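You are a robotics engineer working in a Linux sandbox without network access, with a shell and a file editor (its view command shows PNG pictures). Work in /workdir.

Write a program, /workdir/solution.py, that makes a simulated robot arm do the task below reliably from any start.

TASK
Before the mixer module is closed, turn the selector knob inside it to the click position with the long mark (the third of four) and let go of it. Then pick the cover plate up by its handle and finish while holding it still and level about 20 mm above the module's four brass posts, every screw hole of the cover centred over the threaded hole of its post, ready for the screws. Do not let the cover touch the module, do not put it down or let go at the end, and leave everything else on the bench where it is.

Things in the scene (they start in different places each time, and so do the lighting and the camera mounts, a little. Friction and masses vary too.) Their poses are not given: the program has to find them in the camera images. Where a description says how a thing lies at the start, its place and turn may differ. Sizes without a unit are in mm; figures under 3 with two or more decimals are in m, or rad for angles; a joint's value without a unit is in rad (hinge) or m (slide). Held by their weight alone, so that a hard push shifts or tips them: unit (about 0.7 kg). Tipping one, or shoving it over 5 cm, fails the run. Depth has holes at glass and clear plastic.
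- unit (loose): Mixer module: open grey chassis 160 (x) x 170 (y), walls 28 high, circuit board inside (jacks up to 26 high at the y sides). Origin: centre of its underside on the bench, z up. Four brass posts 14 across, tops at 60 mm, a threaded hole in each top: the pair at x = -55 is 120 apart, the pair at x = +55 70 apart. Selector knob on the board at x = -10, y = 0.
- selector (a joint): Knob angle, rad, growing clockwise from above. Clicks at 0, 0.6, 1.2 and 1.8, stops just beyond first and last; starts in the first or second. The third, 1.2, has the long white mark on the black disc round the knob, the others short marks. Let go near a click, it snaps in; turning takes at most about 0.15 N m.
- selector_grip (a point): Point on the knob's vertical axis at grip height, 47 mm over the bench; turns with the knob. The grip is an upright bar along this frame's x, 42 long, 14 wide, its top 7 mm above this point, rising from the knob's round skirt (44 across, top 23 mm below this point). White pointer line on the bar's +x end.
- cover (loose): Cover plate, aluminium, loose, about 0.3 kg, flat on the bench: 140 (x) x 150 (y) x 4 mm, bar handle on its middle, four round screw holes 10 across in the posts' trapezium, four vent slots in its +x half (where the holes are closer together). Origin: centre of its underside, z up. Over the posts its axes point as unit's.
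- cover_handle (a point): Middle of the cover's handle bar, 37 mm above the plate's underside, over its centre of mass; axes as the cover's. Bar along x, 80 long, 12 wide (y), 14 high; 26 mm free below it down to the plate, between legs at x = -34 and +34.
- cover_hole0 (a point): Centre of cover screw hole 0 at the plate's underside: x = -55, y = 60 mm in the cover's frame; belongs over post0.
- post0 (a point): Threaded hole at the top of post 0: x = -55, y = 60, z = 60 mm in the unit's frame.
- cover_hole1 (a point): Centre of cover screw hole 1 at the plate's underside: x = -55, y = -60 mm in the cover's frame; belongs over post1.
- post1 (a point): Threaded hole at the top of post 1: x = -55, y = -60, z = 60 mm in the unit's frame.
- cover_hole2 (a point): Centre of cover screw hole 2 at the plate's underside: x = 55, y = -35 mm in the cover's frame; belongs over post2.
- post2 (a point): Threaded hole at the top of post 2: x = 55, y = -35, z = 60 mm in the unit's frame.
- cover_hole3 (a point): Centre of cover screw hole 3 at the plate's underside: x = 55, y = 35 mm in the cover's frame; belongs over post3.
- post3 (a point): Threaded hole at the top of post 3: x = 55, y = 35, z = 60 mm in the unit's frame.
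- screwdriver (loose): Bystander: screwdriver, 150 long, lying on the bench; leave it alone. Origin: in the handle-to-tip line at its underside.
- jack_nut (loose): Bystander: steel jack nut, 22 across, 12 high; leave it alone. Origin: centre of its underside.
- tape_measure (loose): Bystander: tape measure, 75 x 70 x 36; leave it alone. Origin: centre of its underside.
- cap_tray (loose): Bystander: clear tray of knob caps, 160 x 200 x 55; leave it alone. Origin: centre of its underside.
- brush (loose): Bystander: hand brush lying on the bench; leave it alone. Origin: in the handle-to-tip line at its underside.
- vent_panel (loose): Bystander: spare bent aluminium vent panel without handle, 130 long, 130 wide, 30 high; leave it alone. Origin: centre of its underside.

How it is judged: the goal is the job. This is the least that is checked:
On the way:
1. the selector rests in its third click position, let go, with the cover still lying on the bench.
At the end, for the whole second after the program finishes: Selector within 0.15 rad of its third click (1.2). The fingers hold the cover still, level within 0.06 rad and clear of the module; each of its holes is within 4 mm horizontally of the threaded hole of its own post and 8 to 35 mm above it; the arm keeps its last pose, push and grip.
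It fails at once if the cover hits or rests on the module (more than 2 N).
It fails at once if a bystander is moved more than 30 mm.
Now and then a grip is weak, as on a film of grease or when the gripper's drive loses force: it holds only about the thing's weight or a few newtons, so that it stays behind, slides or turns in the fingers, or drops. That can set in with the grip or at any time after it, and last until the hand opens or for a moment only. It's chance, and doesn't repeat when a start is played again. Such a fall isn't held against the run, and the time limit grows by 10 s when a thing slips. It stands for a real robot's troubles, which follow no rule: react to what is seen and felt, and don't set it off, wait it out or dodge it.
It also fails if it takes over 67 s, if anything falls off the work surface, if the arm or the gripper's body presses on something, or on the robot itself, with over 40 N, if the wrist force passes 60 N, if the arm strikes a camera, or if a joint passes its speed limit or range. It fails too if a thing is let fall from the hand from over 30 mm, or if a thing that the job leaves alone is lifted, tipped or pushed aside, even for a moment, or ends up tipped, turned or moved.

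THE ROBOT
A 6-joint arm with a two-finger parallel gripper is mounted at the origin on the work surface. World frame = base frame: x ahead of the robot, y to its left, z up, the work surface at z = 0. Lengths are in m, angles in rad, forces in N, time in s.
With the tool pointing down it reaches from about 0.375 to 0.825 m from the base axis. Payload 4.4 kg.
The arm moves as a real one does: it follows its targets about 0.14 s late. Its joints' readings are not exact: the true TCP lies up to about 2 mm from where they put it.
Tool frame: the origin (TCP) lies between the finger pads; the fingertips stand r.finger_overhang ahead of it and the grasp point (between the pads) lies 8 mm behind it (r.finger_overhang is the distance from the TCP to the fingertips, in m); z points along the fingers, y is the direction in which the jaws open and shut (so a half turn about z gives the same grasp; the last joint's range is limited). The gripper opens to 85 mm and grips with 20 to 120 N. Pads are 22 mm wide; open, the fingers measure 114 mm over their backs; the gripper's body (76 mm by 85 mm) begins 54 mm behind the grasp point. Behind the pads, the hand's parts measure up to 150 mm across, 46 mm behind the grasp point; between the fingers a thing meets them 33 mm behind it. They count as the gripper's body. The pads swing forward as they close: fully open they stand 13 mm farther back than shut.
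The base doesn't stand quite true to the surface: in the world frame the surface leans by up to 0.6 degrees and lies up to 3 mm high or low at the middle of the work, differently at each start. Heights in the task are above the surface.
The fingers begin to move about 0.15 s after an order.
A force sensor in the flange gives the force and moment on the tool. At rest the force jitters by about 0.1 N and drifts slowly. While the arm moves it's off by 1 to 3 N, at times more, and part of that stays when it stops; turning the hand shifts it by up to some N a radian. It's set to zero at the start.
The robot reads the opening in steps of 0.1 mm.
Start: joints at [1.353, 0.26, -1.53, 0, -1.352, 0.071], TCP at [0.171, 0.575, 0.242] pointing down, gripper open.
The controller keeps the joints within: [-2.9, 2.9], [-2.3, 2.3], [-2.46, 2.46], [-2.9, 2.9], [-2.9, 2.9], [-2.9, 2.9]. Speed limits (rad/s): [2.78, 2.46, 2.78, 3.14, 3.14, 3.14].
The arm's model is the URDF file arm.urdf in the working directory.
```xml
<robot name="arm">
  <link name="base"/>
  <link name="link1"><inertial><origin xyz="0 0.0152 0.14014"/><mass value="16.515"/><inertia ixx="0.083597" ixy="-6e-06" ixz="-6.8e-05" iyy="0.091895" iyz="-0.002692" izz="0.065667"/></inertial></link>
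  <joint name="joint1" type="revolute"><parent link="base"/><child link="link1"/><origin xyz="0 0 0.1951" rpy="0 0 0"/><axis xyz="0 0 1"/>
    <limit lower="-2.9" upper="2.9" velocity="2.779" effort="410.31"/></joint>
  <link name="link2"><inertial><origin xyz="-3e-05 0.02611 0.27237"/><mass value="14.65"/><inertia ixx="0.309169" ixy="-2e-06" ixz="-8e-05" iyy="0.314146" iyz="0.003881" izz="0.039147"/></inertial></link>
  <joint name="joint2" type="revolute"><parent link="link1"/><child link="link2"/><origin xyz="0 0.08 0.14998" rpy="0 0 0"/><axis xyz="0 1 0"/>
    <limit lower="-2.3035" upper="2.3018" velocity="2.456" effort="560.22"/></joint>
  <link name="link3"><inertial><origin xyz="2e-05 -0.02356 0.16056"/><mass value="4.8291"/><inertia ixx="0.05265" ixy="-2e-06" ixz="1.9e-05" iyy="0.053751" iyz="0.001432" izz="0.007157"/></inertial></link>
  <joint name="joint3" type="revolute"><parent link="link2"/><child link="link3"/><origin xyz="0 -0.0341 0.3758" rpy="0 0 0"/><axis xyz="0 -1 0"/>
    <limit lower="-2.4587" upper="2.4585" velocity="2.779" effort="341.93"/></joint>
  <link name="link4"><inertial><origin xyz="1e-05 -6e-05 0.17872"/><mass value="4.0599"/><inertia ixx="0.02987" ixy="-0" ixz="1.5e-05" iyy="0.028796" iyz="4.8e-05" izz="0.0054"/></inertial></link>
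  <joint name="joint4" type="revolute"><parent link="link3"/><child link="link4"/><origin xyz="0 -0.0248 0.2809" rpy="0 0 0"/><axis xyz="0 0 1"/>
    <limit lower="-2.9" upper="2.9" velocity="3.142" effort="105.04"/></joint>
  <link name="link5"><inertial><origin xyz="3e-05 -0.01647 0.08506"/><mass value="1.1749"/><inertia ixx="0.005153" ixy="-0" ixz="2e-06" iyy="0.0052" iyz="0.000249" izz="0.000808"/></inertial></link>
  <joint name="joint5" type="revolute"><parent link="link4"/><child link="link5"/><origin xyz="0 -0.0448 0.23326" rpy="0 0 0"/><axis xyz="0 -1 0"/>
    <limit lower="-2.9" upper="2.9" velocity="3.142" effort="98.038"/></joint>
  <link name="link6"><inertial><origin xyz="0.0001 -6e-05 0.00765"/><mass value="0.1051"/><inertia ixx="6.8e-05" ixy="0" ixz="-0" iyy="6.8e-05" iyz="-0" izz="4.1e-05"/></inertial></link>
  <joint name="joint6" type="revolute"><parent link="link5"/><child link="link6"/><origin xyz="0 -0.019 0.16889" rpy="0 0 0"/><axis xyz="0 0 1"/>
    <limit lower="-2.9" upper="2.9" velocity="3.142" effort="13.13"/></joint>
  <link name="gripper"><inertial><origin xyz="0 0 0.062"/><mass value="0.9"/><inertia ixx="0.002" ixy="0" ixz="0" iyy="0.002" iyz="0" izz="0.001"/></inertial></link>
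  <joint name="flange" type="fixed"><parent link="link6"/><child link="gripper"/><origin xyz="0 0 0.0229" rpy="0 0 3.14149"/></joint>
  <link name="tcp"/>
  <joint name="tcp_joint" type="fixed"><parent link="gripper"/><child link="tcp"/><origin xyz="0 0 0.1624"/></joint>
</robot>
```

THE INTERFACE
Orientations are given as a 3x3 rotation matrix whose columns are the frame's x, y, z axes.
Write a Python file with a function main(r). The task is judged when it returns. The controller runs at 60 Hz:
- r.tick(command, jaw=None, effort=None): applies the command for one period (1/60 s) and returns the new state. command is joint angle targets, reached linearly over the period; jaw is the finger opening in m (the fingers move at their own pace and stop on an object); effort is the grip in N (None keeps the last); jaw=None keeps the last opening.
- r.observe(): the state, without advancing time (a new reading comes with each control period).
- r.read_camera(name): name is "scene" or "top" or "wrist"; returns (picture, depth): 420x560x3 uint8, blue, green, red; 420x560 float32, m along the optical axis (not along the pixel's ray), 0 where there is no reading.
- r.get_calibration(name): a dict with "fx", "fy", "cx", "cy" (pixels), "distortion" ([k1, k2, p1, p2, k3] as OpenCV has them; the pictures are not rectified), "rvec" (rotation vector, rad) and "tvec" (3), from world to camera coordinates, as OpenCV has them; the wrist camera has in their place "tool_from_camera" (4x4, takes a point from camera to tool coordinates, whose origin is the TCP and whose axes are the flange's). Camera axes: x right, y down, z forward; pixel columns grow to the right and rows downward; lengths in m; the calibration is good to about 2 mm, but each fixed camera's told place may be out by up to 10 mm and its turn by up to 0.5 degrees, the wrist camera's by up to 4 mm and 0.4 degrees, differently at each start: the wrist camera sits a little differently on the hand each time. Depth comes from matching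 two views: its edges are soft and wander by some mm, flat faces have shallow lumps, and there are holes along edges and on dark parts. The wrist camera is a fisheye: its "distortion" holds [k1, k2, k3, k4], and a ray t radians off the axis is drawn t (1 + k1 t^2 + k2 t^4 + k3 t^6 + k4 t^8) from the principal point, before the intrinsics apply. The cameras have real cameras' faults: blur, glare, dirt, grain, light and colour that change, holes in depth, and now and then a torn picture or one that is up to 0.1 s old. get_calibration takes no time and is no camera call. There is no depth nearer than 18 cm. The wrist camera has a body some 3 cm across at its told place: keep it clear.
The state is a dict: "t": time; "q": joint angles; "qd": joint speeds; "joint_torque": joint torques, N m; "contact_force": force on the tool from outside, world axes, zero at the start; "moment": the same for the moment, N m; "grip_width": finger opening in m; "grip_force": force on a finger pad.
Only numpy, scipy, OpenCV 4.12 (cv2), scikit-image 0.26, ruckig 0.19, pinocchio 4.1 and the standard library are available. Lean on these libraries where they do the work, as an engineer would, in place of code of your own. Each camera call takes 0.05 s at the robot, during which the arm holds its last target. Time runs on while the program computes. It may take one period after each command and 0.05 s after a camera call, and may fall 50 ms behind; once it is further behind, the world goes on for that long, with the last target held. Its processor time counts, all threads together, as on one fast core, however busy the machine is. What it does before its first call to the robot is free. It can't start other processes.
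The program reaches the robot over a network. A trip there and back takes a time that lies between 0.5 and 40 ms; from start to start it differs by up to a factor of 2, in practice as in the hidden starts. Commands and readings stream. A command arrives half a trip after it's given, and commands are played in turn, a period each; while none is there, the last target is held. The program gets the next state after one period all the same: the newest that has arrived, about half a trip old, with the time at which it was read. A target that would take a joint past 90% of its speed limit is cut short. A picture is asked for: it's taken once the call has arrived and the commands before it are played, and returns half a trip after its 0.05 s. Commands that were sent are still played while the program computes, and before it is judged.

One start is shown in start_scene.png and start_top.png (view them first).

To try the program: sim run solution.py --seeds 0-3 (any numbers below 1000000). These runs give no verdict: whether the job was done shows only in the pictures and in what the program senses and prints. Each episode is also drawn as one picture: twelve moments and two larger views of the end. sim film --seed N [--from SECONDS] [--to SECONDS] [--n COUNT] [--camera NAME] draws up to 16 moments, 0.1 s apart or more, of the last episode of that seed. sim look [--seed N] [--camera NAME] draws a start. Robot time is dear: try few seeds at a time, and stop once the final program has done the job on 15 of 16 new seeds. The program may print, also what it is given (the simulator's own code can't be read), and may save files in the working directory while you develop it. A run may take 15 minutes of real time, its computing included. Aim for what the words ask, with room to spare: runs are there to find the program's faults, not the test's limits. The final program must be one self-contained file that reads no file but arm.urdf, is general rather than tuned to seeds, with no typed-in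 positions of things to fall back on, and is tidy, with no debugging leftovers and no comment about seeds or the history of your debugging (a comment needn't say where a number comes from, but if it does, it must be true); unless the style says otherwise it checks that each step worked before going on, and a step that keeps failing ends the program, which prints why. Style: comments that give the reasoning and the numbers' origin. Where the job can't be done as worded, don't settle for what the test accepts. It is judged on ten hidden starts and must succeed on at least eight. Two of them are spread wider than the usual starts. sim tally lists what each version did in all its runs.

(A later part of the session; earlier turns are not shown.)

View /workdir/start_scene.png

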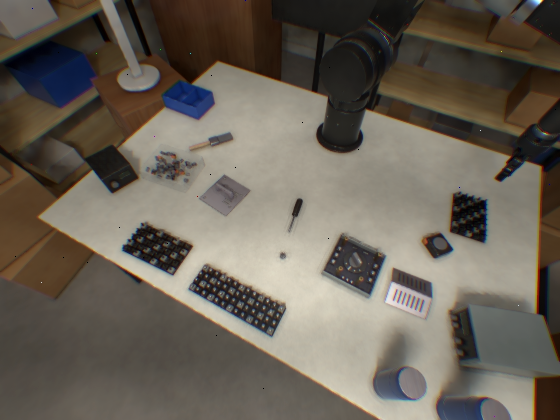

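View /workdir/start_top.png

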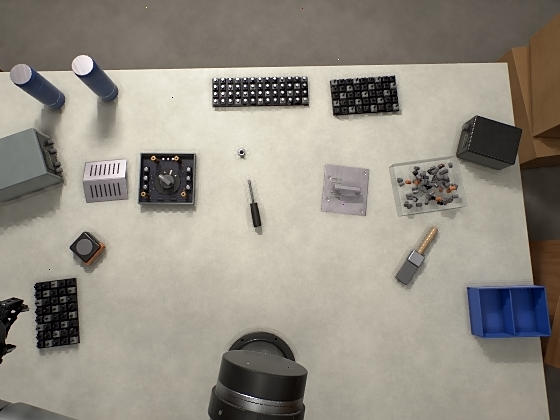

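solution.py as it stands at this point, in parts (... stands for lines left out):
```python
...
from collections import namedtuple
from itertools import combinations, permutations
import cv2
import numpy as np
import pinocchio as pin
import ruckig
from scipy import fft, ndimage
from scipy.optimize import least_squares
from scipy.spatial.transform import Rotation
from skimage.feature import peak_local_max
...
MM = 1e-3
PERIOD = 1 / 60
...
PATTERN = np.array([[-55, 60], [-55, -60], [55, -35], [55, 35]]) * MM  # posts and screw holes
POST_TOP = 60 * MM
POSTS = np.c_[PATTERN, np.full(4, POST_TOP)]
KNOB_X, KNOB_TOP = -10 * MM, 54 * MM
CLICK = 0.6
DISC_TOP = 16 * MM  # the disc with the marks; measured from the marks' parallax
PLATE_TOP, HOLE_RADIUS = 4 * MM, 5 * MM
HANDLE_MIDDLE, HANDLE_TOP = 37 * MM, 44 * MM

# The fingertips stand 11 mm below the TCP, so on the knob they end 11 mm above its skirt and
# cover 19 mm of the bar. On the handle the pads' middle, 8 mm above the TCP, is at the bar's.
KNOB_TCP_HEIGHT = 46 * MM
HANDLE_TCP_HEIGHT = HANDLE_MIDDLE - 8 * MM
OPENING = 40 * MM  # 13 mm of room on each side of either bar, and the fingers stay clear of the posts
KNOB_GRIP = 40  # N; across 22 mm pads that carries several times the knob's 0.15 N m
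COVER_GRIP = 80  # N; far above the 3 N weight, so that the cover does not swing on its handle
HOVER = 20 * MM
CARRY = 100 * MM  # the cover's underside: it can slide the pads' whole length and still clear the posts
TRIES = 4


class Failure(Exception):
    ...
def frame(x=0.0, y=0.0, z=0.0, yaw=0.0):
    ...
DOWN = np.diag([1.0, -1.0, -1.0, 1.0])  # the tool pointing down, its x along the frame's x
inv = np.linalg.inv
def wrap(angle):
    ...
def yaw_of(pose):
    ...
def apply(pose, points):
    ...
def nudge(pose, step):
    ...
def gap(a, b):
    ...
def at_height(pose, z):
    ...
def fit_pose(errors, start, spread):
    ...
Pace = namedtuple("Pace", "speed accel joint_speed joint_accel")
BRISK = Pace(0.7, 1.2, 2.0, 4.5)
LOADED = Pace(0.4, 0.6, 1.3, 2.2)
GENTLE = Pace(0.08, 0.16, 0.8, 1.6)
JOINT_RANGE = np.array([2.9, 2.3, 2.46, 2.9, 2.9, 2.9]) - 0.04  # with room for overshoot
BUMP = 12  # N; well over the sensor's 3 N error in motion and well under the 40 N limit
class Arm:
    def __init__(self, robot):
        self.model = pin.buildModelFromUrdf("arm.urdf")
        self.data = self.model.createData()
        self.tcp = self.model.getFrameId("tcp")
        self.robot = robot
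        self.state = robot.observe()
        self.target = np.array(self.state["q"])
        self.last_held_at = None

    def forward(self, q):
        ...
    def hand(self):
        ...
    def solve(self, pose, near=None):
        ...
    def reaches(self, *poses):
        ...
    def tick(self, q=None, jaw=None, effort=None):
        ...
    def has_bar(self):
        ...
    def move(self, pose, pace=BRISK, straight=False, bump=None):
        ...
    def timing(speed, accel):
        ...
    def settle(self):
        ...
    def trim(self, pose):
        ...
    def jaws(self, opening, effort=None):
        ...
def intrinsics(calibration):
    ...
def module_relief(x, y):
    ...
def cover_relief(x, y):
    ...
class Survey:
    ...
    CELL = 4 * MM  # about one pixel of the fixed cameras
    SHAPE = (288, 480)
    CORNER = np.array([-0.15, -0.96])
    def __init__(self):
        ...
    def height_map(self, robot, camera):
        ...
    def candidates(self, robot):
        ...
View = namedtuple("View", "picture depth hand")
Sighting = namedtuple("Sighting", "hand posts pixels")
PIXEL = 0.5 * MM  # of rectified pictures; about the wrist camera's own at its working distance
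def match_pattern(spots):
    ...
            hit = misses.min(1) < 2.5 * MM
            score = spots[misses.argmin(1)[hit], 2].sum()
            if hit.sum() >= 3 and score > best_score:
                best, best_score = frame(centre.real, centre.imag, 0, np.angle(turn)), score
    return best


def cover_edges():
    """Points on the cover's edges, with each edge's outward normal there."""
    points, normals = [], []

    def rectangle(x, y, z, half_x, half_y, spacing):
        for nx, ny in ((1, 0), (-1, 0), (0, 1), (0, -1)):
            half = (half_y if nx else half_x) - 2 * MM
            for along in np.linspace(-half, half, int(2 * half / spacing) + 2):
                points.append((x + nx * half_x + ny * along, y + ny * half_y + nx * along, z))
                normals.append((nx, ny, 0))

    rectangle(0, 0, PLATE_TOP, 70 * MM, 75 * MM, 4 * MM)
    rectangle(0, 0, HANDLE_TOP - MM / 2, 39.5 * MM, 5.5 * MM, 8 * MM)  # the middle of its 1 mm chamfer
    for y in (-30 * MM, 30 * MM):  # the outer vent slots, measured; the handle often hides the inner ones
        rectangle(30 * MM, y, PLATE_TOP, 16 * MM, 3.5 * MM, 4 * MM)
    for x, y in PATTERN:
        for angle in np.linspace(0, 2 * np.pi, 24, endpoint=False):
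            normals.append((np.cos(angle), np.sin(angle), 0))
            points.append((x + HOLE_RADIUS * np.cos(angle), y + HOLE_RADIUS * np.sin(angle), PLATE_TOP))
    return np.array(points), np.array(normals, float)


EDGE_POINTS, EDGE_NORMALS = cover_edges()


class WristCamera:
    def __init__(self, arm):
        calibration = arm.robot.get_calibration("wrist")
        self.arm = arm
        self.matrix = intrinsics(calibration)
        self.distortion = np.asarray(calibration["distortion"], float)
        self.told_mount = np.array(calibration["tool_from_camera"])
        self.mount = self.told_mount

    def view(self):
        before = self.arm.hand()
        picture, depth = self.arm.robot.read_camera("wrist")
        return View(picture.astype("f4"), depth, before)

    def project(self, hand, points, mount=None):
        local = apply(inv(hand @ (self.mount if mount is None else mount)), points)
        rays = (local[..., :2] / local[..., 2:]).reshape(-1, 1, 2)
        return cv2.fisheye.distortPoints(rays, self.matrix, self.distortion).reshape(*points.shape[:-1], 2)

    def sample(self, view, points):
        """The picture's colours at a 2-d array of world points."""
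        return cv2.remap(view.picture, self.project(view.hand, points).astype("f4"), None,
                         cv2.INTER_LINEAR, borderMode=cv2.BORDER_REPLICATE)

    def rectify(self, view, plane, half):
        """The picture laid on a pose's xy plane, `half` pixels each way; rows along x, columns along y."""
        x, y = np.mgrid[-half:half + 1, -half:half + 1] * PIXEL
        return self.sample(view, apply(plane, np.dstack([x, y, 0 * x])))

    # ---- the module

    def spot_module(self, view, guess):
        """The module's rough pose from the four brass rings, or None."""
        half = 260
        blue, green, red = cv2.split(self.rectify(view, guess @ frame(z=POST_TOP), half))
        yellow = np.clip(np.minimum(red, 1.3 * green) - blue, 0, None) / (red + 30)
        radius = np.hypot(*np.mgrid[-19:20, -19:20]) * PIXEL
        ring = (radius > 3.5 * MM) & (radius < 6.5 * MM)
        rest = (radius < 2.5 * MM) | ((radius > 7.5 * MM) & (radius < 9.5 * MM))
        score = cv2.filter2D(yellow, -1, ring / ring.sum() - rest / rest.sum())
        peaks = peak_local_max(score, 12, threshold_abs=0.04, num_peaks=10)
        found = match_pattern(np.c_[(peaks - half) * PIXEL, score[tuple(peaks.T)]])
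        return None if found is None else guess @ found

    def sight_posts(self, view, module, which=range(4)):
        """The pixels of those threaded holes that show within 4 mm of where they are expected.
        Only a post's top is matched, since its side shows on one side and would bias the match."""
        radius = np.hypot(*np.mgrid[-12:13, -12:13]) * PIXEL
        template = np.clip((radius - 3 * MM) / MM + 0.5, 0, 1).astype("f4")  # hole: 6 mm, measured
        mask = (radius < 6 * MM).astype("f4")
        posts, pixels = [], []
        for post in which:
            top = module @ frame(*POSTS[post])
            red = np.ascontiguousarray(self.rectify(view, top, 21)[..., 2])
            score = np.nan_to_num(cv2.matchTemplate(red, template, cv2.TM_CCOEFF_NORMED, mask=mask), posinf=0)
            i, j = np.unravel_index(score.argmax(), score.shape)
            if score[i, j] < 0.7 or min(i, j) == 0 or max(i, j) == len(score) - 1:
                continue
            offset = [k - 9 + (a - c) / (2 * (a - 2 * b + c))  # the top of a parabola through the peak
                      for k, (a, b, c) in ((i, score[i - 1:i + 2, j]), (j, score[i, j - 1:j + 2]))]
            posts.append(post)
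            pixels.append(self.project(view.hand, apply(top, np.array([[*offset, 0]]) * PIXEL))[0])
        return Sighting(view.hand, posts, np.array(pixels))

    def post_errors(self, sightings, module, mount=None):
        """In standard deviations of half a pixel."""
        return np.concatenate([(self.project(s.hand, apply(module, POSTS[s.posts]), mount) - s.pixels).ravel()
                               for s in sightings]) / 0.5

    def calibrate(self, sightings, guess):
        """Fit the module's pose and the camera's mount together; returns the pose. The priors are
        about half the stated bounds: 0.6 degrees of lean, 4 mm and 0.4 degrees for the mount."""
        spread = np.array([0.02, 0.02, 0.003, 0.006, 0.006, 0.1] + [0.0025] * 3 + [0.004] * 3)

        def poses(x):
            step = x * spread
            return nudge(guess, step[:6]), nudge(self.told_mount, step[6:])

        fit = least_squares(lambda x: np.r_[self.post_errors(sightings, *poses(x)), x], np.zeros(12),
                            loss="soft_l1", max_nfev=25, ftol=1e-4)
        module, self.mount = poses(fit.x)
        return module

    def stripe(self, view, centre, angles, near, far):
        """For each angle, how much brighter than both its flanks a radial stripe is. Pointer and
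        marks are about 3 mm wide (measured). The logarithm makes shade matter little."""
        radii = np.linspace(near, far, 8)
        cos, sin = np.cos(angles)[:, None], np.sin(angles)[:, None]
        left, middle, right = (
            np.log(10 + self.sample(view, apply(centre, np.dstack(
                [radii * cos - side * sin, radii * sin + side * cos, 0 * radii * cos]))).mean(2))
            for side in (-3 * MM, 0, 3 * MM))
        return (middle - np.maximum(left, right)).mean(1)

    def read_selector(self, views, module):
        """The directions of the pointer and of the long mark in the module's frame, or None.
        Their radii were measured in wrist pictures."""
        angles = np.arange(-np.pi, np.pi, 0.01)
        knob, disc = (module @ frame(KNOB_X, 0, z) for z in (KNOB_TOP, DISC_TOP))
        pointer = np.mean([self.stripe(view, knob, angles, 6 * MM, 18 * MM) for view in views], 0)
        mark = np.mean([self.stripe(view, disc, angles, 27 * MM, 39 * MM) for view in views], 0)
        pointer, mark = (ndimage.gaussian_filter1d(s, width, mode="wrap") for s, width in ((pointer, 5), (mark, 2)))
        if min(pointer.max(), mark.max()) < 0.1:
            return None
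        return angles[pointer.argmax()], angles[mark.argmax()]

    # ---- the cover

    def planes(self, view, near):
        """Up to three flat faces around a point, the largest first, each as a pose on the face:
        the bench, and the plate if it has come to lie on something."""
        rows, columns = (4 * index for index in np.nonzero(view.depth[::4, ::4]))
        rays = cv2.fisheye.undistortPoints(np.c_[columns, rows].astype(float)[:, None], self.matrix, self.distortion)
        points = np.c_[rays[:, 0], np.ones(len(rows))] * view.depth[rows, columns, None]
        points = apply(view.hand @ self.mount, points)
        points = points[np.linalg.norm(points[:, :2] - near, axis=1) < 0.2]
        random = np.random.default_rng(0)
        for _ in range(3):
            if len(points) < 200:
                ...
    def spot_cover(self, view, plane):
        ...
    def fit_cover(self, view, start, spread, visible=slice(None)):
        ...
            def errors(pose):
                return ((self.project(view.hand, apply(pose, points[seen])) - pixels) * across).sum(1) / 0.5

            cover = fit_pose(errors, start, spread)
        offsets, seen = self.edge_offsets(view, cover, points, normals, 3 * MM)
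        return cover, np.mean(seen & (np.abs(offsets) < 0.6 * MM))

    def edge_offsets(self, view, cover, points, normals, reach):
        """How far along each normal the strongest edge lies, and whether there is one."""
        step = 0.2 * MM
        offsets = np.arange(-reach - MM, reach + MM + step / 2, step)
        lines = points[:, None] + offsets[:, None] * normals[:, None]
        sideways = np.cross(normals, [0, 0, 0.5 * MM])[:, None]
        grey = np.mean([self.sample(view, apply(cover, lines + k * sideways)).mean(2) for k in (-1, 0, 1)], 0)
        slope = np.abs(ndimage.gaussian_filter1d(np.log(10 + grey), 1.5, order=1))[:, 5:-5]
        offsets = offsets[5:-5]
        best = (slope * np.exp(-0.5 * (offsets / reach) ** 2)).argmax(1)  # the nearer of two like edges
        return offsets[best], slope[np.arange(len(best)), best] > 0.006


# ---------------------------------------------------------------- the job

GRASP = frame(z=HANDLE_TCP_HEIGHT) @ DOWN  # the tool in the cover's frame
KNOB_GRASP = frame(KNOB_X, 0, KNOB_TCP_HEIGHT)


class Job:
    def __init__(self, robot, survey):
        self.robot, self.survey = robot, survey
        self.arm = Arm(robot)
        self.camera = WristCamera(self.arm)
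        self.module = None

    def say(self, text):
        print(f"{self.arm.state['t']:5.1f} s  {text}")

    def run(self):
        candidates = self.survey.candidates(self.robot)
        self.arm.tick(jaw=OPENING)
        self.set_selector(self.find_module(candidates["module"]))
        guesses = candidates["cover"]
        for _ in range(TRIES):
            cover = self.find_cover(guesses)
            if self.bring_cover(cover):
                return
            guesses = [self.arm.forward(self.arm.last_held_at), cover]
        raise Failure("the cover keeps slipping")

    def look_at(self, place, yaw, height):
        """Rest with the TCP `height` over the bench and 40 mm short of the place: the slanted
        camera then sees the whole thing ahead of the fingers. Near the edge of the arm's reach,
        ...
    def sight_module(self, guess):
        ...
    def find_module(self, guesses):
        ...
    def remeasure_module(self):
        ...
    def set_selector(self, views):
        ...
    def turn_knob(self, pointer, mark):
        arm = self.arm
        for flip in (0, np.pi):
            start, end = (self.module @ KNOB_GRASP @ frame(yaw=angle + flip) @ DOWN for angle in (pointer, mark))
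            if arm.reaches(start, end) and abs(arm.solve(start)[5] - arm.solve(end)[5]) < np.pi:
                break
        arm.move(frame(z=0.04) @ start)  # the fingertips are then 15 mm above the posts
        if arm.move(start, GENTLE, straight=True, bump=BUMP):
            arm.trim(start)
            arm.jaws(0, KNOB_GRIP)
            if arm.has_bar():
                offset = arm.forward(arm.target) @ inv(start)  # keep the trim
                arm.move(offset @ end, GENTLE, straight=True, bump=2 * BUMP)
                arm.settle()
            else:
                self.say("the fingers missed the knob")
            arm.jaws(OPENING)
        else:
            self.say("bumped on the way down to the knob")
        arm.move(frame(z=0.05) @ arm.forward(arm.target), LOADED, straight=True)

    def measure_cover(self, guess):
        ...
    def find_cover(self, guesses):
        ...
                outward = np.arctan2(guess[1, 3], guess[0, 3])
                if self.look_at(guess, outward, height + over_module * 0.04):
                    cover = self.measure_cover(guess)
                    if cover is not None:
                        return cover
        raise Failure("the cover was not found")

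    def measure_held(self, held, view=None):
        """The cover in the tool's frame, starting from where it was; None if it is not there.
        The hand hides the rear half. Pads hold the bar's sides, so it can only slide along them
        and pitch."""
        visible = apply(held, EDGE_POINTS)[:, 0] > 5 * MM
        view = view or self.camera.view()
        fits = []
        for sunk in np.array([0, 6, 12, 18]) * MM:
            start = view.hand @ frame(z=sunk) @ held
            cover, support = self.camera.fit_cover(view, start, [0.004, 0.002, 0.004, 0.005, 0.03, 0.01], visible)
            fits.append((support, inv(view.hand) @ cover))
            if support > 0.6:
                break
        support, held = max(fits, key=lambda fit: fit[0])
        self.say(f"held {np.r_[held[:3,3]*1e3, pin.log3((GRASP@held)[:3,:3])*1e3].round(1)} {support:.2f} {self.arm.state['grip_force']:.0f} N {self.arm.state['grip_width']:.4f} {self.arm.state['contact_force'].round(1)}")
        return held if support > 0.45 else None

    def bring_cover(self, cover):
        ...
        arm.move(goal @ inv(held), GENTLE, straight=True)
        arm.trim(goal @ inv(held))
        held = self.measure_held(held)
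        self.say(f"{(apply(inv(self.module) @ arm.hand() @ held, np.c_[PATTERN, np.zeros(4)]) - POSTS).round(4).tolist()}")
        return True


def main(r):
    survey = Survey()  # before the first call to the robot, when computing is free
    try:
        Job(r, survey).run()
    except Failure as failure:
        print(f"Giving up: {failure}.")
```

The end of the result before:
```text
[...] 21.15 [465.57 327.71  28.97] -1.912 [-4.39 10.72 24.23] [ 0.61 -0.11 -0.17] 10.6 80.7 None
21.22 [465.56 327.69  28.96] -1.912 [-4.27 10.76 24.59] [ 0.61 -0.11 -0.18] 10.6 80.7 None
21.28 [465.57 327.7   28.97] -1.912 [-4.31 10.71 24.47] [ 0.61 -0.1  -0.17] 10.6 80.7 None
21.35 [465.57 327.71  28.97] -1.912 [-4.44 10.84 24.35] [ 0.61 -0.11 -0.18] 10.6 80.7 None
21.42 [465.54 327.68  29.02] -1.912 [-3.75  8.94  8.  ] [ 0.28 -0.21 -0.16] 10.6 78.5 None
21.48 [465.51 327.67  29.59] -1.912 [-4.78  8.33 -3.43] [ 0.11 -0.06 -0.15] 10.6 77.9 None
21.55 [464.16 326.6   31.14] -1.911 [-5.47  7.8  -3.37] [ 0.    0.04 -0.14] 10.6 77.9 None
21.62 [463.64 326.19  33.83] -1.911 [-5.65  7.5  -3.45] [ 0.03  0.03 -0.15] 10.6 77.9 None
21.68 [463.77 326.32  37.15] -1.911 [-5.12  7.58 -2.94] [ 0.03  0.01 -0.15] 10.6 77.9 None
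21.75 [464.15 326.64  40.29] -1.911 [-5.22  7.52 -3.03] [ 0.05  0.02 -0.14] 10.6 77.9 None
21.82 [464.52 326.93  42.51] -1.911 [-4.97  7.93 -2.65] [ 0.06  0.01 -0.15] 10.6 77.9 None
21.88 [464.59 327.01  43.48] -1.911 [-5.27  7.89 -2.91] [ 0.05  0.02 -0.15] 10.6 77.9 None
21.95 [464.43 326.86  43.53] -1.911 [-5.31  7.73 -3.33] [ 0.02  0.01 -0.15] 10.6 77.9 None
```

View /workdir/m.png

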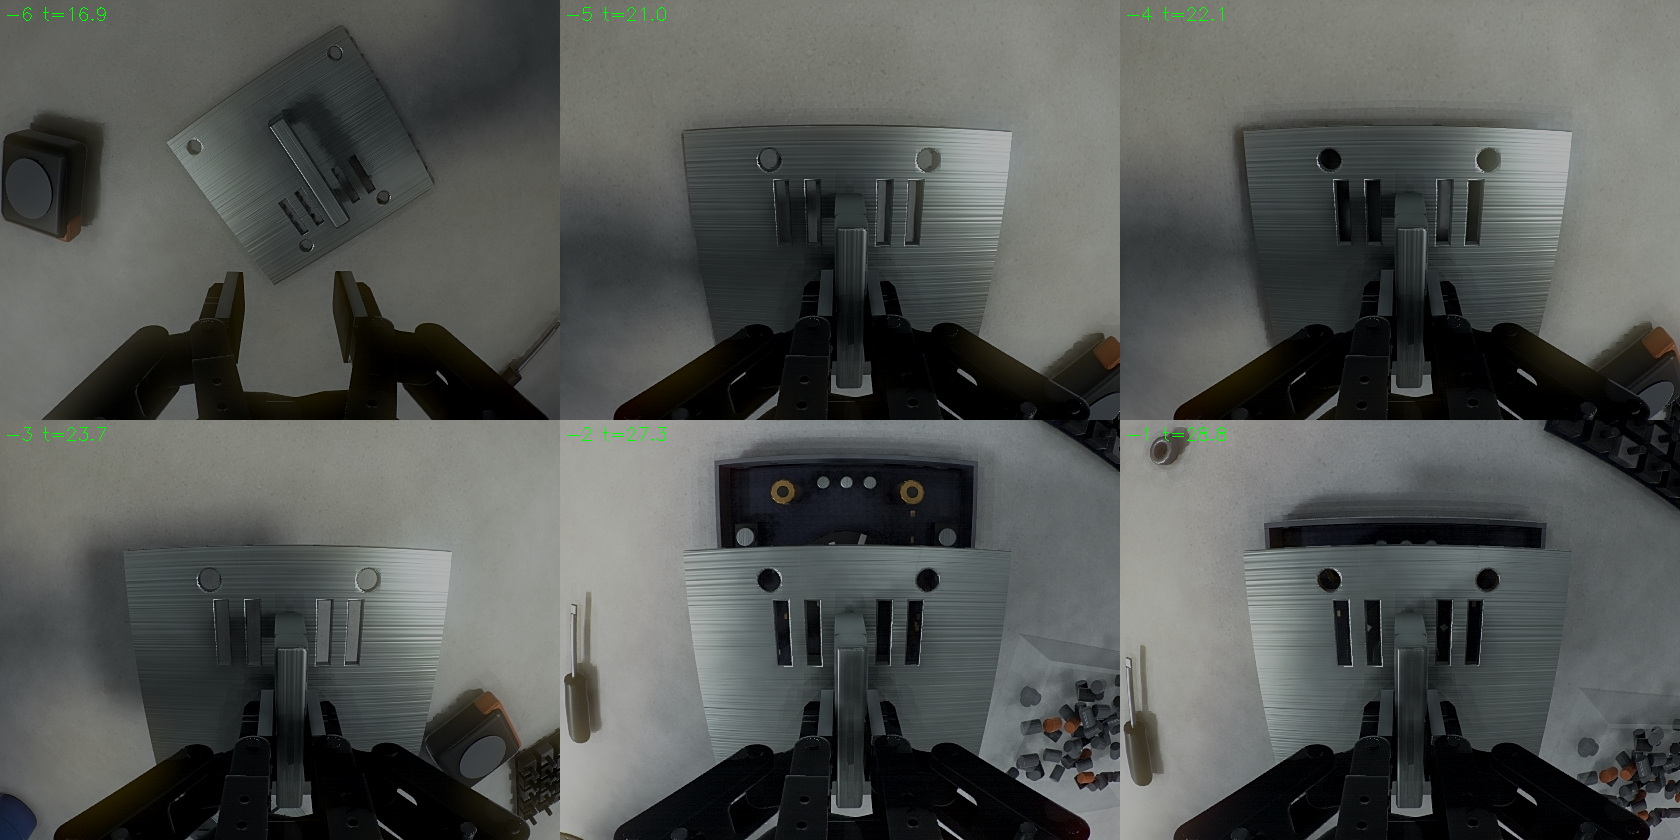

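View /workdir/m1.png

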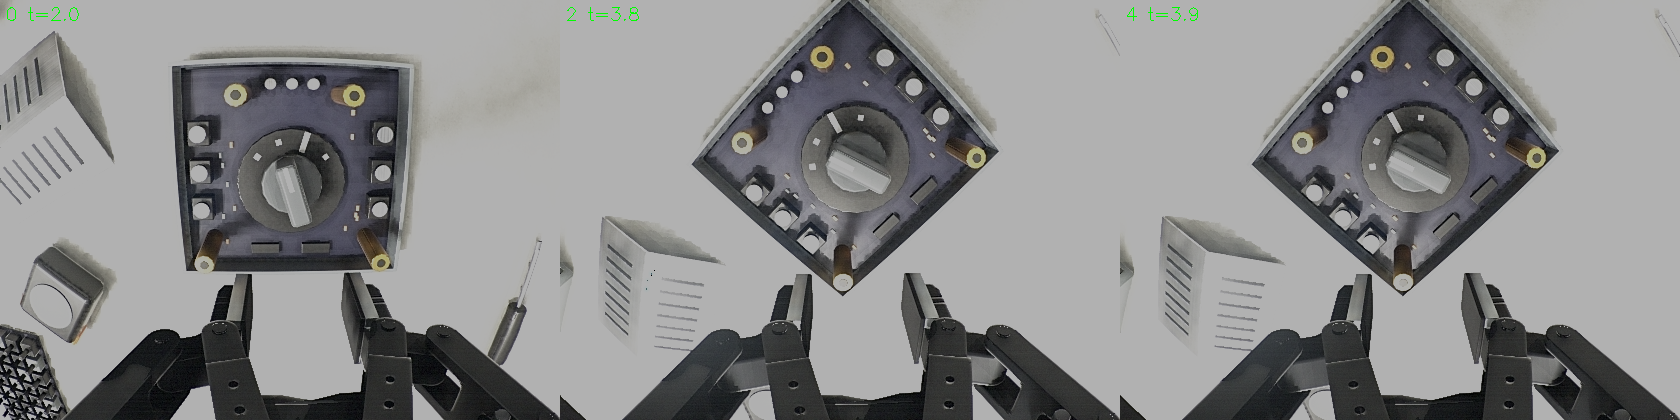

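```bash
cd /workdir; cat > t2.py <<'E'
from solution import *
import pickle,glob,time,sys
np.set_printoptions(linewidth=200,suppress=True,precision=2)
def six(T): return np.r_[T[:3,3],pin.log3(T[:3,:3])]*1e3
def load(f):
    L=pickle.load(open(f,'rb'))
    class R:
        def observe(s): return L['ticks'][0][2]
        def get_calibration(s,n): return L['cal'][n]
    arm=Arm(R());cam=WristCamera(arm)
    V=[(View(x[1][0].astype('f4'),x[1][1],arm.forward(x[2]['q'])),x[2]) for x in L['frames'] if x[0]=='wrist']
    g=V[0][0].hand@DOWN@frame(.04);g=frame(*g[:2,3],0,yaw_of(g));S=[];W=[]
    for v,s in V:
        if s['t']>9 or s['grip_width']<.03: break
        m=cam.spot_module(v,g)
        if m is not None:
            x=cam.sight_posts(v,m)
            if len(x.posts)>2: S.append(x);W.append(v);g=m
    return L,arm,cam,V,W,cam.calibrate(S,g)
if __name__=='__main__':
  rows=[]
  for f in sorted(glob.glob('d/r_*')):
    L,arm,cam,V,W,m=load(f);print(f,len(W),six(inv(cam.told_mount)@cam.mount));row=[];row2=[]
    for v in (W[0],W[2],W[-1]):
        P=m@frame(KNOB_X,0,KNOB_TOP);row.append(cv2.resize(cam.rectify(v,P,60),None,fx=2,fy=2))
        x,y=np.mgrid[-60:61,-60:61]*PIXEL;pts=apply(P,np.dstack([x,y,0*x]))
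        d=cv2.remap(v.depth,cam.project(v.hand,pts).astype('f4'),None,0);z=apply(inv(v.hand@cam.mount),pts)[...,2]
        h=cv2.applyColorMap(np.clip((z-d+.045)/.055*255,0,255).astype('u1'),cv2.COLORMAP_TURBO);h[d==0]=0;row2.append(cv2.resize(h,None,fx=2,fy=2))
        a=np.arange(-np.pi,np.pi,.01);s=cam.stripe(v,P,a,.006,.018);print(round(a[s.argmax()],2),s.max())
    rows.append(np.hstack(row+row2))
  cv2.imwrite('m.png',np.vstack(rows).astype('u1'))
E
python3 t2.py
```

View /workdir/m.png

```text
d/r_1799215277.569.pkl 6 [-1.08 -2.22  1.32  1.36  2.41  0.46]
0.26 0.08464903
0.27 0.12375474
0.26 0.06481707
d/r_1799215291.243.pkl 6 [ 2.3  -1.02 -0.37  2.36  3.15  0.47]
0.37 0.628118
0.35 0.5724423
0.37 0.6285824
d/r_1799215292.685.pkl 6 [-0.77 -2.3  -0.43  1.83  0.24 -1.09]
0.26 0.58660054
0.26 0.5029878
0.26 0.5488261
```

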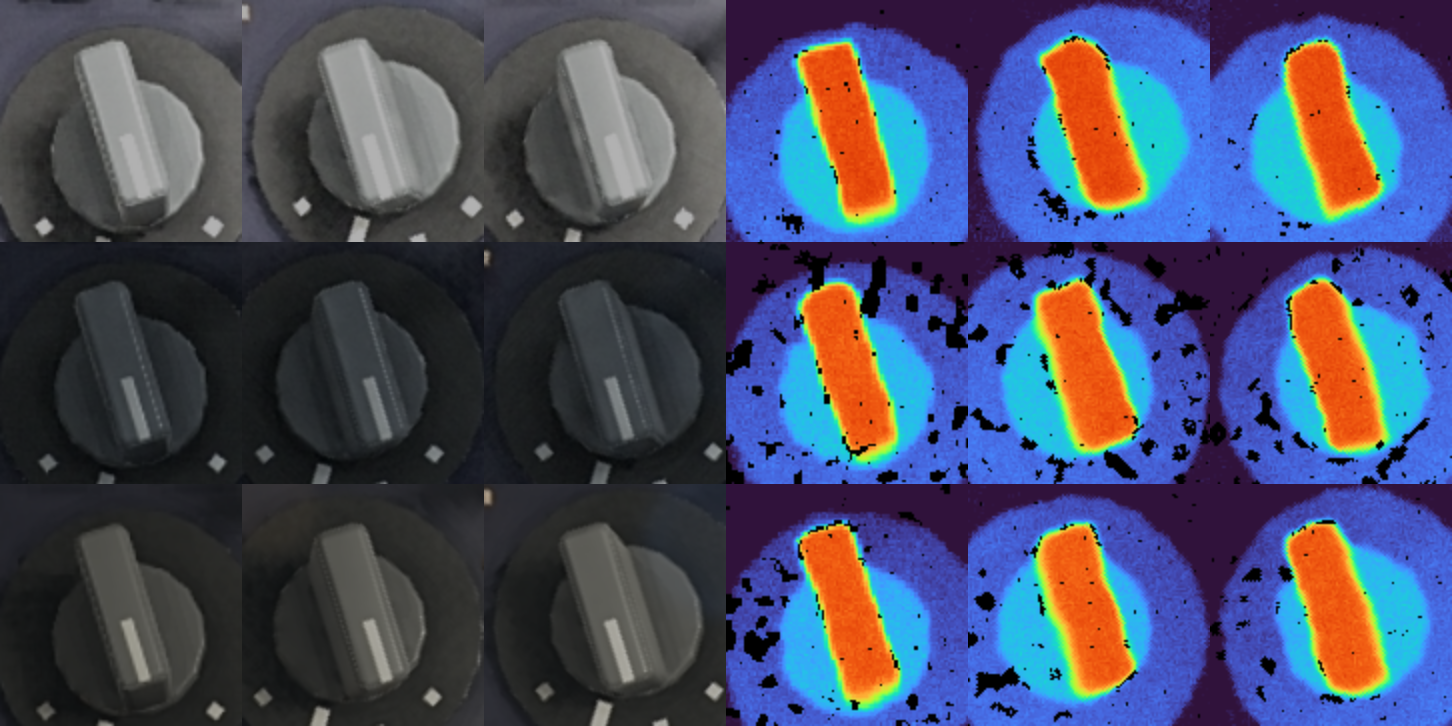

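```bash
cd /workdir; python3 - <<'E'
s=open('solution.py').read()
def rep(a,b):
    global s
    assert s.count(a)==1,a
    s=s.replace(a,b)
def between(a,b,new):
    global s
    i=s.index(a);j=s.index(b,i);s=s[:i]+new+s[j:]
rep("""        yellow = np.clip(np.minimum(red, 1.3 * green) - blue, 0, None) / (red + 30)
""","""        yellow = np.clip(np.minimum(red, 1.3 * green) - blue, 0, None) / (red + 30)
        brass = yellow + 0.2 * np.log(red + 10)  # glare bleaches a ring, but leaves it bright
""")
rep("""        rest = (radius < 2.5 * MM) | ((radius > 7.5 * MM) & (radius < 9.5 * MM))
        score = cv2.filter2D(yellow, -1, ring / ring.sum() - rest / rest.sum())
        peaks = peak_local_max(score, 12, threshold_abs=0.04, num_peaks=10)
""","""        hole, outside = radius < 2.5 * MM, (radius > 7.5 * MM) & (radius < 9.5 * MM)
        score = np.minimum(*(cv2.filter2D(brass, -1, ring / ring.sum() - rest / rest.sum())
                             for rest in (hole, outside)))
        peaks = peak_local_max(score, 12, threshold_abs=0.04, num_peaks=10)
""")
rep("""    def sight_posts(self, view, module, which=range(4)):
        \"\"\"The pixels of those threaded holes that show within 4 mm of where they are expected.""","""    def sight_posts(self, view, module, which=range(4), reach=9):
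        \"\"\"The pixels of those threaded holes that show within `reach` rectified pixels of their place.""")
rep("self.rectify(view, top, 21)","self.rectify(view, top, 12 + reach)")
rep("k - 9 + (a","k - reach + (a")
rep("""        before = self.arm.hand()
        picture, depth = self.arm.robot.read_camera("wrist")
        return View(picture.astype("f4"), depth, before)""","""        picture, depth = self.arm.robot.read_camera("wrist")
        return View(picture.astype("f4"), depth, self.arm.hand())""")
between("    def stripe(","    # ---- the cover",'''    def stripe(self, view, centre, angles, near, far):
        """For each angle, how much brighter than both its flanks a radial stripe is. Pointer and
        marks are about 3 mm wide (measured). The logarithm makes shade matter little."""
        left, middle, right = (np.log(10 + self.sample(view, spokes(centre, angles, near, far, side)).mean(2))
                               for side in (-3 * MM, 0, 3 * MM))
        return (middle - np.maximum(left, right)).mean(1)

    def bar(self, view, knob, angles):
        """For each angle, the share of the bar's top that depth finds at its height (the skirt is 30 mm lower)."""
        points = np.hstack([spokes(knob, angles, -20 * MM, 20 * MM, side) for side in (-5.5 * MM, 0, 5.5 * MM)])
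        depth = cv2.remap(view.depth, self.project(view.hand, points).astype("f4"), None, cv2.INTER_NEAREST)
        return np.mean(np.abs(depth - apply(inv(view.hand @ self.mount), points)[..., 2]) < 10 * MM, 1)

    def read_selector(self, views, module):
        """The directions of the pointer and of the long mark in the module's frame, or None.
        Glare can wash out the white line, and darkness the depth, so both vote on the pointer.
        The radii of line and mark were measured in wrist pictures."""
        knob, disc = (module @ frame(KNOB_X, 0, z) for z in (KNOB_TOP, DISC_TOP))
        angles = np.arange(-np.pi, np.pi, 0.01)
        marks = np.mean([self.stripe(view, disc, angles, 27 * MM, 39 * MM) for view in views], 0)
        marks = ndimage.gaussian_filter1d(marks, 3, mode="wrap")
        mark = angles[marks.argmax()]
        angles = mark + np.arange(-CLICK - 0.3, 2 * CLICK + 0.3, 0.01)  # the knob's travel and a little more
        votes = np.mean([self.stripe(view, knob, angles, 6 * MM, 18 * MM) + self.bar(view, knob, angles)
                         for view in views], 0)
        votes = ndimage.gaussian_filter1d(votes, 6)
        if marks.max() < 0.08 or votes.max() - np.median(votes) < 0.15:
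            return None
        return angles[votes.argmax()], mark

''')
rep('''def cover_edges():''','''def spokes(centre, angles, near, far, side):
    """For each angle a row of points from radius `near` to `far`, set off sideways by `side`."""
    points = (np.linspace(near, far, 10) + 1j * side) * np.exp(1j * angles)[:, None]
    return apply(centre, np.dstack([points.real, points.imag, np.zeros(points.shape)]))


def cover_edges():''')
rep('''    def edge_offsets(''','''    def spot_held(self, view, gripped, visible):
        """The held cover's rough pose. The pads hold the bar's sides, so from where it was gripped
        it can only slide along them and pitch: all of that is tried against the picture's edges."""
        points, normals = EDGE_POINTS[visible][::2], EDGE_NORMALS[visible][::2]
        grey = cv2.GaussianBlur(np.log(10 + view.picture.mean(2)), (0, 0), 1)
        edges = np.array([cv2.GaussianBlur(np.minimum(np.abs(slope), 0.03), (0, 0), 1.5) for slope in np.gradient(grey)])
        sideways = (np.abs(normals[:, 1]) > np.abs(normals[:, 0])).astype(int)  # the tool's y is the picture's right
        middle = view.hand @ gripped @ frame(z=HANDLE_MIDDLE)
        poses = np.array([nudge(middle, [x * MM, 0, -sunk * MM, 0, pitch, 0]) for x in range(-12, 13, 2)
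                          for sunk in range(-3, 25, 3) for pitch in np.linspace(-0.3, 0.3, 13)]) @ frame(z=-HANDLE_MIDDLE)
        pixels = self.project(view.hand, points @ poses[:, :3, :3].transpose(0, 2, 1) + poses[:, None, :3, 3])
        columns, rows = np.clip(np.round(pixels), 0, np.array(grey.shape[::-1]) - 1).astype(int).transpose(2, 0, 1)
        return poses[edges[sideways, rows, columns].sum(1).argmax()]

    def measure_held(self, view, gripped, last):
        """The cover in the tool's frame, or None. `gripped` and `last` are its poses there when it
        was gripped and when it was last seen. The fingers hide the plate's rear, but not the bar's."""
        visible = (apply(gripped, EDGE_POINTS)[:, 0] > -5 * MM) | (EDGE_POINTS[:, 2] > PLATE_TOP)
        spread = [0.004, 0.002, 0.004, 0.003, 0.03, 0.01]
        cover, support = self.fit_cover(view, view.hand @ last, spread, visible)
        if support < 0.7:
            other = self.fit_cover(view, self.spot_held(view, gripped, visible), spread, visible)
            cover, support = max((cover, support), other, key=lambda fit: fit[1])
        return inv(view.hand) @ cover if support > 0.5 else None

    def edge_offsets(''')
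rep("COVER_GRIP = 80  # N; far above the 3 N weight, so that the cover does not swing on its handle",
"COVER_GRIP = 60  # N; far above the 3 N weight. Closing also presses down, by 0.3 of the grip (measured)\nFULL_GRIP = 120  # N; the most there is, for a cover that has begun to slide")
rep("self.last_held_at = None","self.last_held_at = self.target  # the joints when a bar was last felt between the fingers")
between("GRASP = frame(z=HANDLE_TCP","    def say(",'''class Job:
    def __init__(self, robot, survey):
        self.robot, self.survey = robot, survey
        self.arm = Arm(robot)
        self.camera = WristCamera(self.arm)
        self.parked = self.arm.hand()  # the arm starts out of the fixed cameras' way
        self.module = None
        self.home = None  # where the cover last lay flat on the bench: a place known to be free
        self.gripped = self.held = None  # the cover in the tool's frame, as gripped and as last seen

''')
rep('''        for _ in range(TRIES):
            cover = self.find_cover(guesses)
            if self.bring_cover(cover):
                return
            guesses = [self.arm.forward(self.arm.last_held_at), cover]
        raise Failure("the cover keeps slipping")
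''','''        for _ in range(TRIES):
            cover = self.find_cover(guesses)
            if self.pick_up(cover) and self.carry() and self.align():
                return
            if self.arm.has_bar():
                self.put_back()
            self.let_go()
            guesses = [self.arm.forward(self.arm.last_held_at), cover]
        raise Failure("the cover would not stay in the fingers")
''')
rep("        arm.move(frame(z=0.05) @ arm.forward(arm.target), LOADED, straight=True)\n","        arm.move(frame(z=0.035) @ arm.forward(arm.target), GENTLE, straight=True)\n")
rep("start, end = (self.module @ KNOB_GRASP @ frame(yaw=angle + flip) @ DOWN for angle in (pointer, mark))",
"start, end = (self.module @ frame(KNOB_X, 0, KNOB_TCP_HEIGHT, angle + flip) @ DOWN\n                          for angle in (pointer, mark))")
between("    def measure_held(self, held, view=None)","def main(r)",'''    def hover_pose(self):
        return self.module @ frame(z=POST_TOP + HOVER)

    def pick_up(self, cover):
        """Grip the handle and raise the cover to carrying height; False if that did not go cleanly."""
        arm = self.arm
        if self.home is None or abs(cover[2, 3] - self.home[2, 3]) < 4 * MM:
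            self.home = cover
        grasps = [frame(z=HANDLE_TCP_HEIGHT, yaw=flip) @ DOWN for flip in (0, np.pi)]
        grasps = [grasp for grasp in grasps if arm.reaches(cover @ grasp, frame(z=0.045) @ cover @ grasp)]
        if not grasps:
            raise Failure("the cover's handle is out of reach")
        direct = [grasp for grasp in grasps if arm.reaches(self.hover_pose() @ grasp)]
        grasp = (direct or grasps)[0]
        self.gripped = self.held = inv(grasp)
        arm.move(cover @ frame(z=0.045) @ grasp)  # the fingertips are then 19 mm above the bar
        if not arm.move(cover @ grasp, GENTLE, straight=True, bump=BUMP):
            self.say("bumped on the way down to the handle")
            return False
        arm.trim(cover @ grasp)
        arm.jaws(0, COVER_GRIP)
        # The first stop is low, so that a cover that does not come along has nowhere to fall.
        level = at_height(frame(*cover[:3, 3], yaw_of(cover)), max(CARRY, cover[2, 3] + 0.04))
        for pose, pace in ((frame(z=0.012) @ cover, GENTLE), (level, LOADED)):
            arm.move(pose @ grasp, pace, straight=True)
            self.check_grip()
            if not arm.has_bar() or self.has_slipped():
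                self.say("the cover did not come up cleanly")
                return False
        if not direct:
            # The last joint cannot turn far enough with either grasp. The plate is nearly square,
            # so it fits its own place again a quarter turn on, and is gripped anew from there.
            turns = [self.home @ frame(yaw=turn) for turn in (np.pi / 2, -np.pi / 2)]
            self.home = next((pose for pose in turns if arm.reaches(pose @ grasp)), self.home)
        return bool(direct)

    def check_grip(self):
        """Come to rest and measure the cover in the fingers; returns the view, or None if it is not seen."""
        self.arm.settle()
        for _ in range(3):
            if not self.arm.has_bar():
                break
            view = self.camera.view()
            held = self.camera.measure_held(view, self.gripped, self.held)
            if held is not None:
                self.held = held
                self.say(f"held {np.r_[held[:3,3]*1e3, pin.log3((inv(self.gripped)@held)[:3,:3])*1e3].round(1)} {self.arm.state['grip_force']:.0f} N {self.arm.state['grip_width']:.4f} {self.arm.state['contact_force'].round(1)}")
                if self.has_slipped():
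                    self.arm.tick(effort=FULL_GRIP)
                return view
        return None

    def has_slipped(self):
        """Whether the grip has lost its force, or the cover has moved by several times the scatter
        of its measurement (about 0.5 mm and 0.01 rad)."""
        shift, turn = gap(self.gripped, self.held)
        return shift > 3 * MM or turn > 0.06 or self.arm.state["grip_force"] < COVER_GRIP / 2

    def carry(self):
        """Take the cover to 35 mm short of the module. There one picture shows it together with
        the two far posts, which corrects the module's place for whatever the arm's model misses."""
        stage = frame(z=CARRY - POST_TOP - HOVER) @ self.hover_pose() @ inv(self.held) @ frame(-0.035)
        self.arm.move(stage, LOADED)
        view = self.check_grip()
        if view is None:
            self.say("the cover is not seen in the fingers")
            return False
        far = np.argsort(apply(inv(view.hand) @ self.module, POSTS)[:, 0])[2:]
        for _ in range(3):
            sighting = self.camera.sight_posts(view, self.module, far, reach=24)
            if len(sighting.posts) == 2:
                # Two posts tell the turn less well than four did, unless the module was knocked.
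                moved = np.abs(self.camera.post_errors([sighting], self.module)).max() > 6
                module = fit_pose(lambda pose: self.camera.post_errors([sighting], pose), self.module,
                                  [0.01, 0.01, 0.0005, 0.001, 0.001, 0.05 if moved else 0.002])
                if np.abs(self.camera.post_errors([sighting], module)).max() < 3:
                    self.say(f"the far posts put the module {gap(self.module, module)[0] / MM:.1f} mm from before")
                    self.module = module
                    return True
            view = self.camera.view()
        self.say("the far posts are hidden; going by the earlier measurement of all four")
        return True

    def align(self):
        """Lower the cover over the posts; True once it has been seen in place, and firm, twice running."""
        arm, good = self.arm, 0
        for _ in range(8):
            if gap(self.gripped, self.held)[0] > 15 * MM:  # the bar has begun to leave the pads
                break
            holes = apply(inv(self.module) @ arm.hand() @ self.held, np.c_[PATTERN, np.zeros(4)]) - POSTS
            off, heights = np.linalg.norm(holes[:, :2], axis=1).max(), holes[:, 2]
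            if off < 1.5 * MM and np.abs(heights - HOVER).max() < 3 * MM:
                good += 1
                if good == 2:
                    self.say(f"done: holes within {off / MM:.1f} mm of their posts, "
                             f"{heights.min() / MM:.1f} to {heights.max() / MM:.1f} mm above them")
                    return True
            else:
                good = 0
                goal = self.hover_pose() @ inv(self.held)
                arm.move(goal, GENTLE, straight=True)
                arm.trim(goal)
            before = self.held
            if self.check_grip() is None or gap(before, self.held)[0] > 2 * MM:
                break
        self.say("the cover does not stay put in the fingers")
        return False

    def put_back(self):
        """Set the cover down at its place on the bench, to grip it afresh."""
        arm = self.arm
        now = arm.hand() @ self.held
        if np.linalg.norm(now[:2, 3] - self.home[:2, 3]) > 0.02 or abs(wrap(yaw_of(now) - yaw_of(self.home))) > 0.2:
            arm.move(at_height(now, max(CARRY, now[2, 3])) @ inv(self.held), LOADED, straight=True)
            if arm.has_bar():
                arm.move(at_height(self.home, CARRY) @ inv(self.held), LOADED)
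        if arm.has_bar() and now[2, 3] > self.home[2, 3] + 0.03:
            # 27 mm up, the cover is clear of the bench however far it has slid down the pads.
            arm.move(frame(z=0.027) @ self.home @ inv(self.gripped), LOADED, straight=True)
        if self.check_grip() is not None:
            arm.move(frame(z=1.5 * MM) @ self.home @ inv(self.held), GENTLE, straight=True, bump=BUMP)

    def let_go(self):
        self.arm.jaws(OPENING)
        hand = self.arm.forward(self.arm.target)
        self.arm.move(hand @ frame(z=-0.035), GENTLE, straight=True)


''')
open('solution.py','w').write(s)
E
cat > t3.py <<'E'
from t2 import *
for f in sorted(glob.glob('d/r_*')):
    L,arm,cam,V,W,m=load(f);print(f,len(W),[np.array(cam.read_selector([v],m)) for v in W[::2]])
    G=inv(frame(z=HANDLE_TCP_HEIGHT)@DOWN);rng=np.random.default_rng(0)
    for v,s in V:
        if s['grip_width']<.02:
            h=cam.measure_held(v,G,G);G2=nudge(G@frame(z=.037),[rng.uniform(-.01,.01),0,rng.uniform(0,.02),0,rng.uniform(-.2,.2),0])@frame(z=-.037)
            t=time.time();h2=cam.measure_held(v,G2,G2);print(six(inv(G)@h),None if h2 is None else six(inv(G)@h2),round(time.time()-t,2))
E
python3 t3.py
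```

```text
d/r_1799215277.569.pkl 10 [array([ 0.3 , -0.29]), array([ 0.29, -0.29]), array([ 0.29, -0.29]), array([ 0.31, -0.29]), array([ 0.32, -0.29])]
d/r_1799215291.243.pkl 6 [array([ 0.32, -0.29]), array([ 0.32, -0.29]), array([ 0.32, -0.3 ])]
[  0.49   0.34   0.44  -0.18 -18.33  -4.1 ] [  0.47   0.32   0.39  -1.07 -18.56  -3.85] 0.13
[  0.05   0.04  -0.01  -2.17 -11.47  -0.76] [  0.04   0.04  -0.07  -3.89 -11.77  -0.21] 0.13
[-0.02  0.3  -0.23 -5.29 -8.2   0.74] [-0.03  0.3  -0.22 -5.44 -8.56  0.49] 0.13
[ 0.16  0.11  0.03  0.99 -8.59  2.58] [ 0.15  0.13  0.12  0.86 -6.26  2.41] 0.13
[ 0.42  0.11  0.16  3.52 -8.46  1.22] [ 0.38  0.12  0.35  2.13 -1.18  1.54] 0.04
d/r_1799215292.685.pkl 6 [array([ 0.31, -0.3 ]), array([ 0.31, -0.29]), array([ 0.31, -0.3 ])]
[ 0.29  0.19 -0.23 -5.08 -5.19 -1.2 ] [ 0.28  0.17 -0.08 -4.87 -2.59 -0.82] 0.12
[ 0.57  0.24  0.01 -3.64 -1.41 -4.84] [ 0.56  0.23  0.   -1.33 -1.3  -5.08] 0.12
[ 0.64  0.24 -0.29 -9.1  -4.66  0.26] [ 0.63  0.1  -0.19 -2.39 -5.07 -0.48] 0.05
[ 0.43  0.26 -0.11 -4.46 -8.29 -0.12] [ 0.43  0.27 -0.08 -4.59 -7.75 -0.01] 0.14
[  0.53   0.24  -0.18  -7.55 -10.03   2.1 ] [ 0.53  0.26 -0.16 -7.97 -9.25  2.02] 0.04
```

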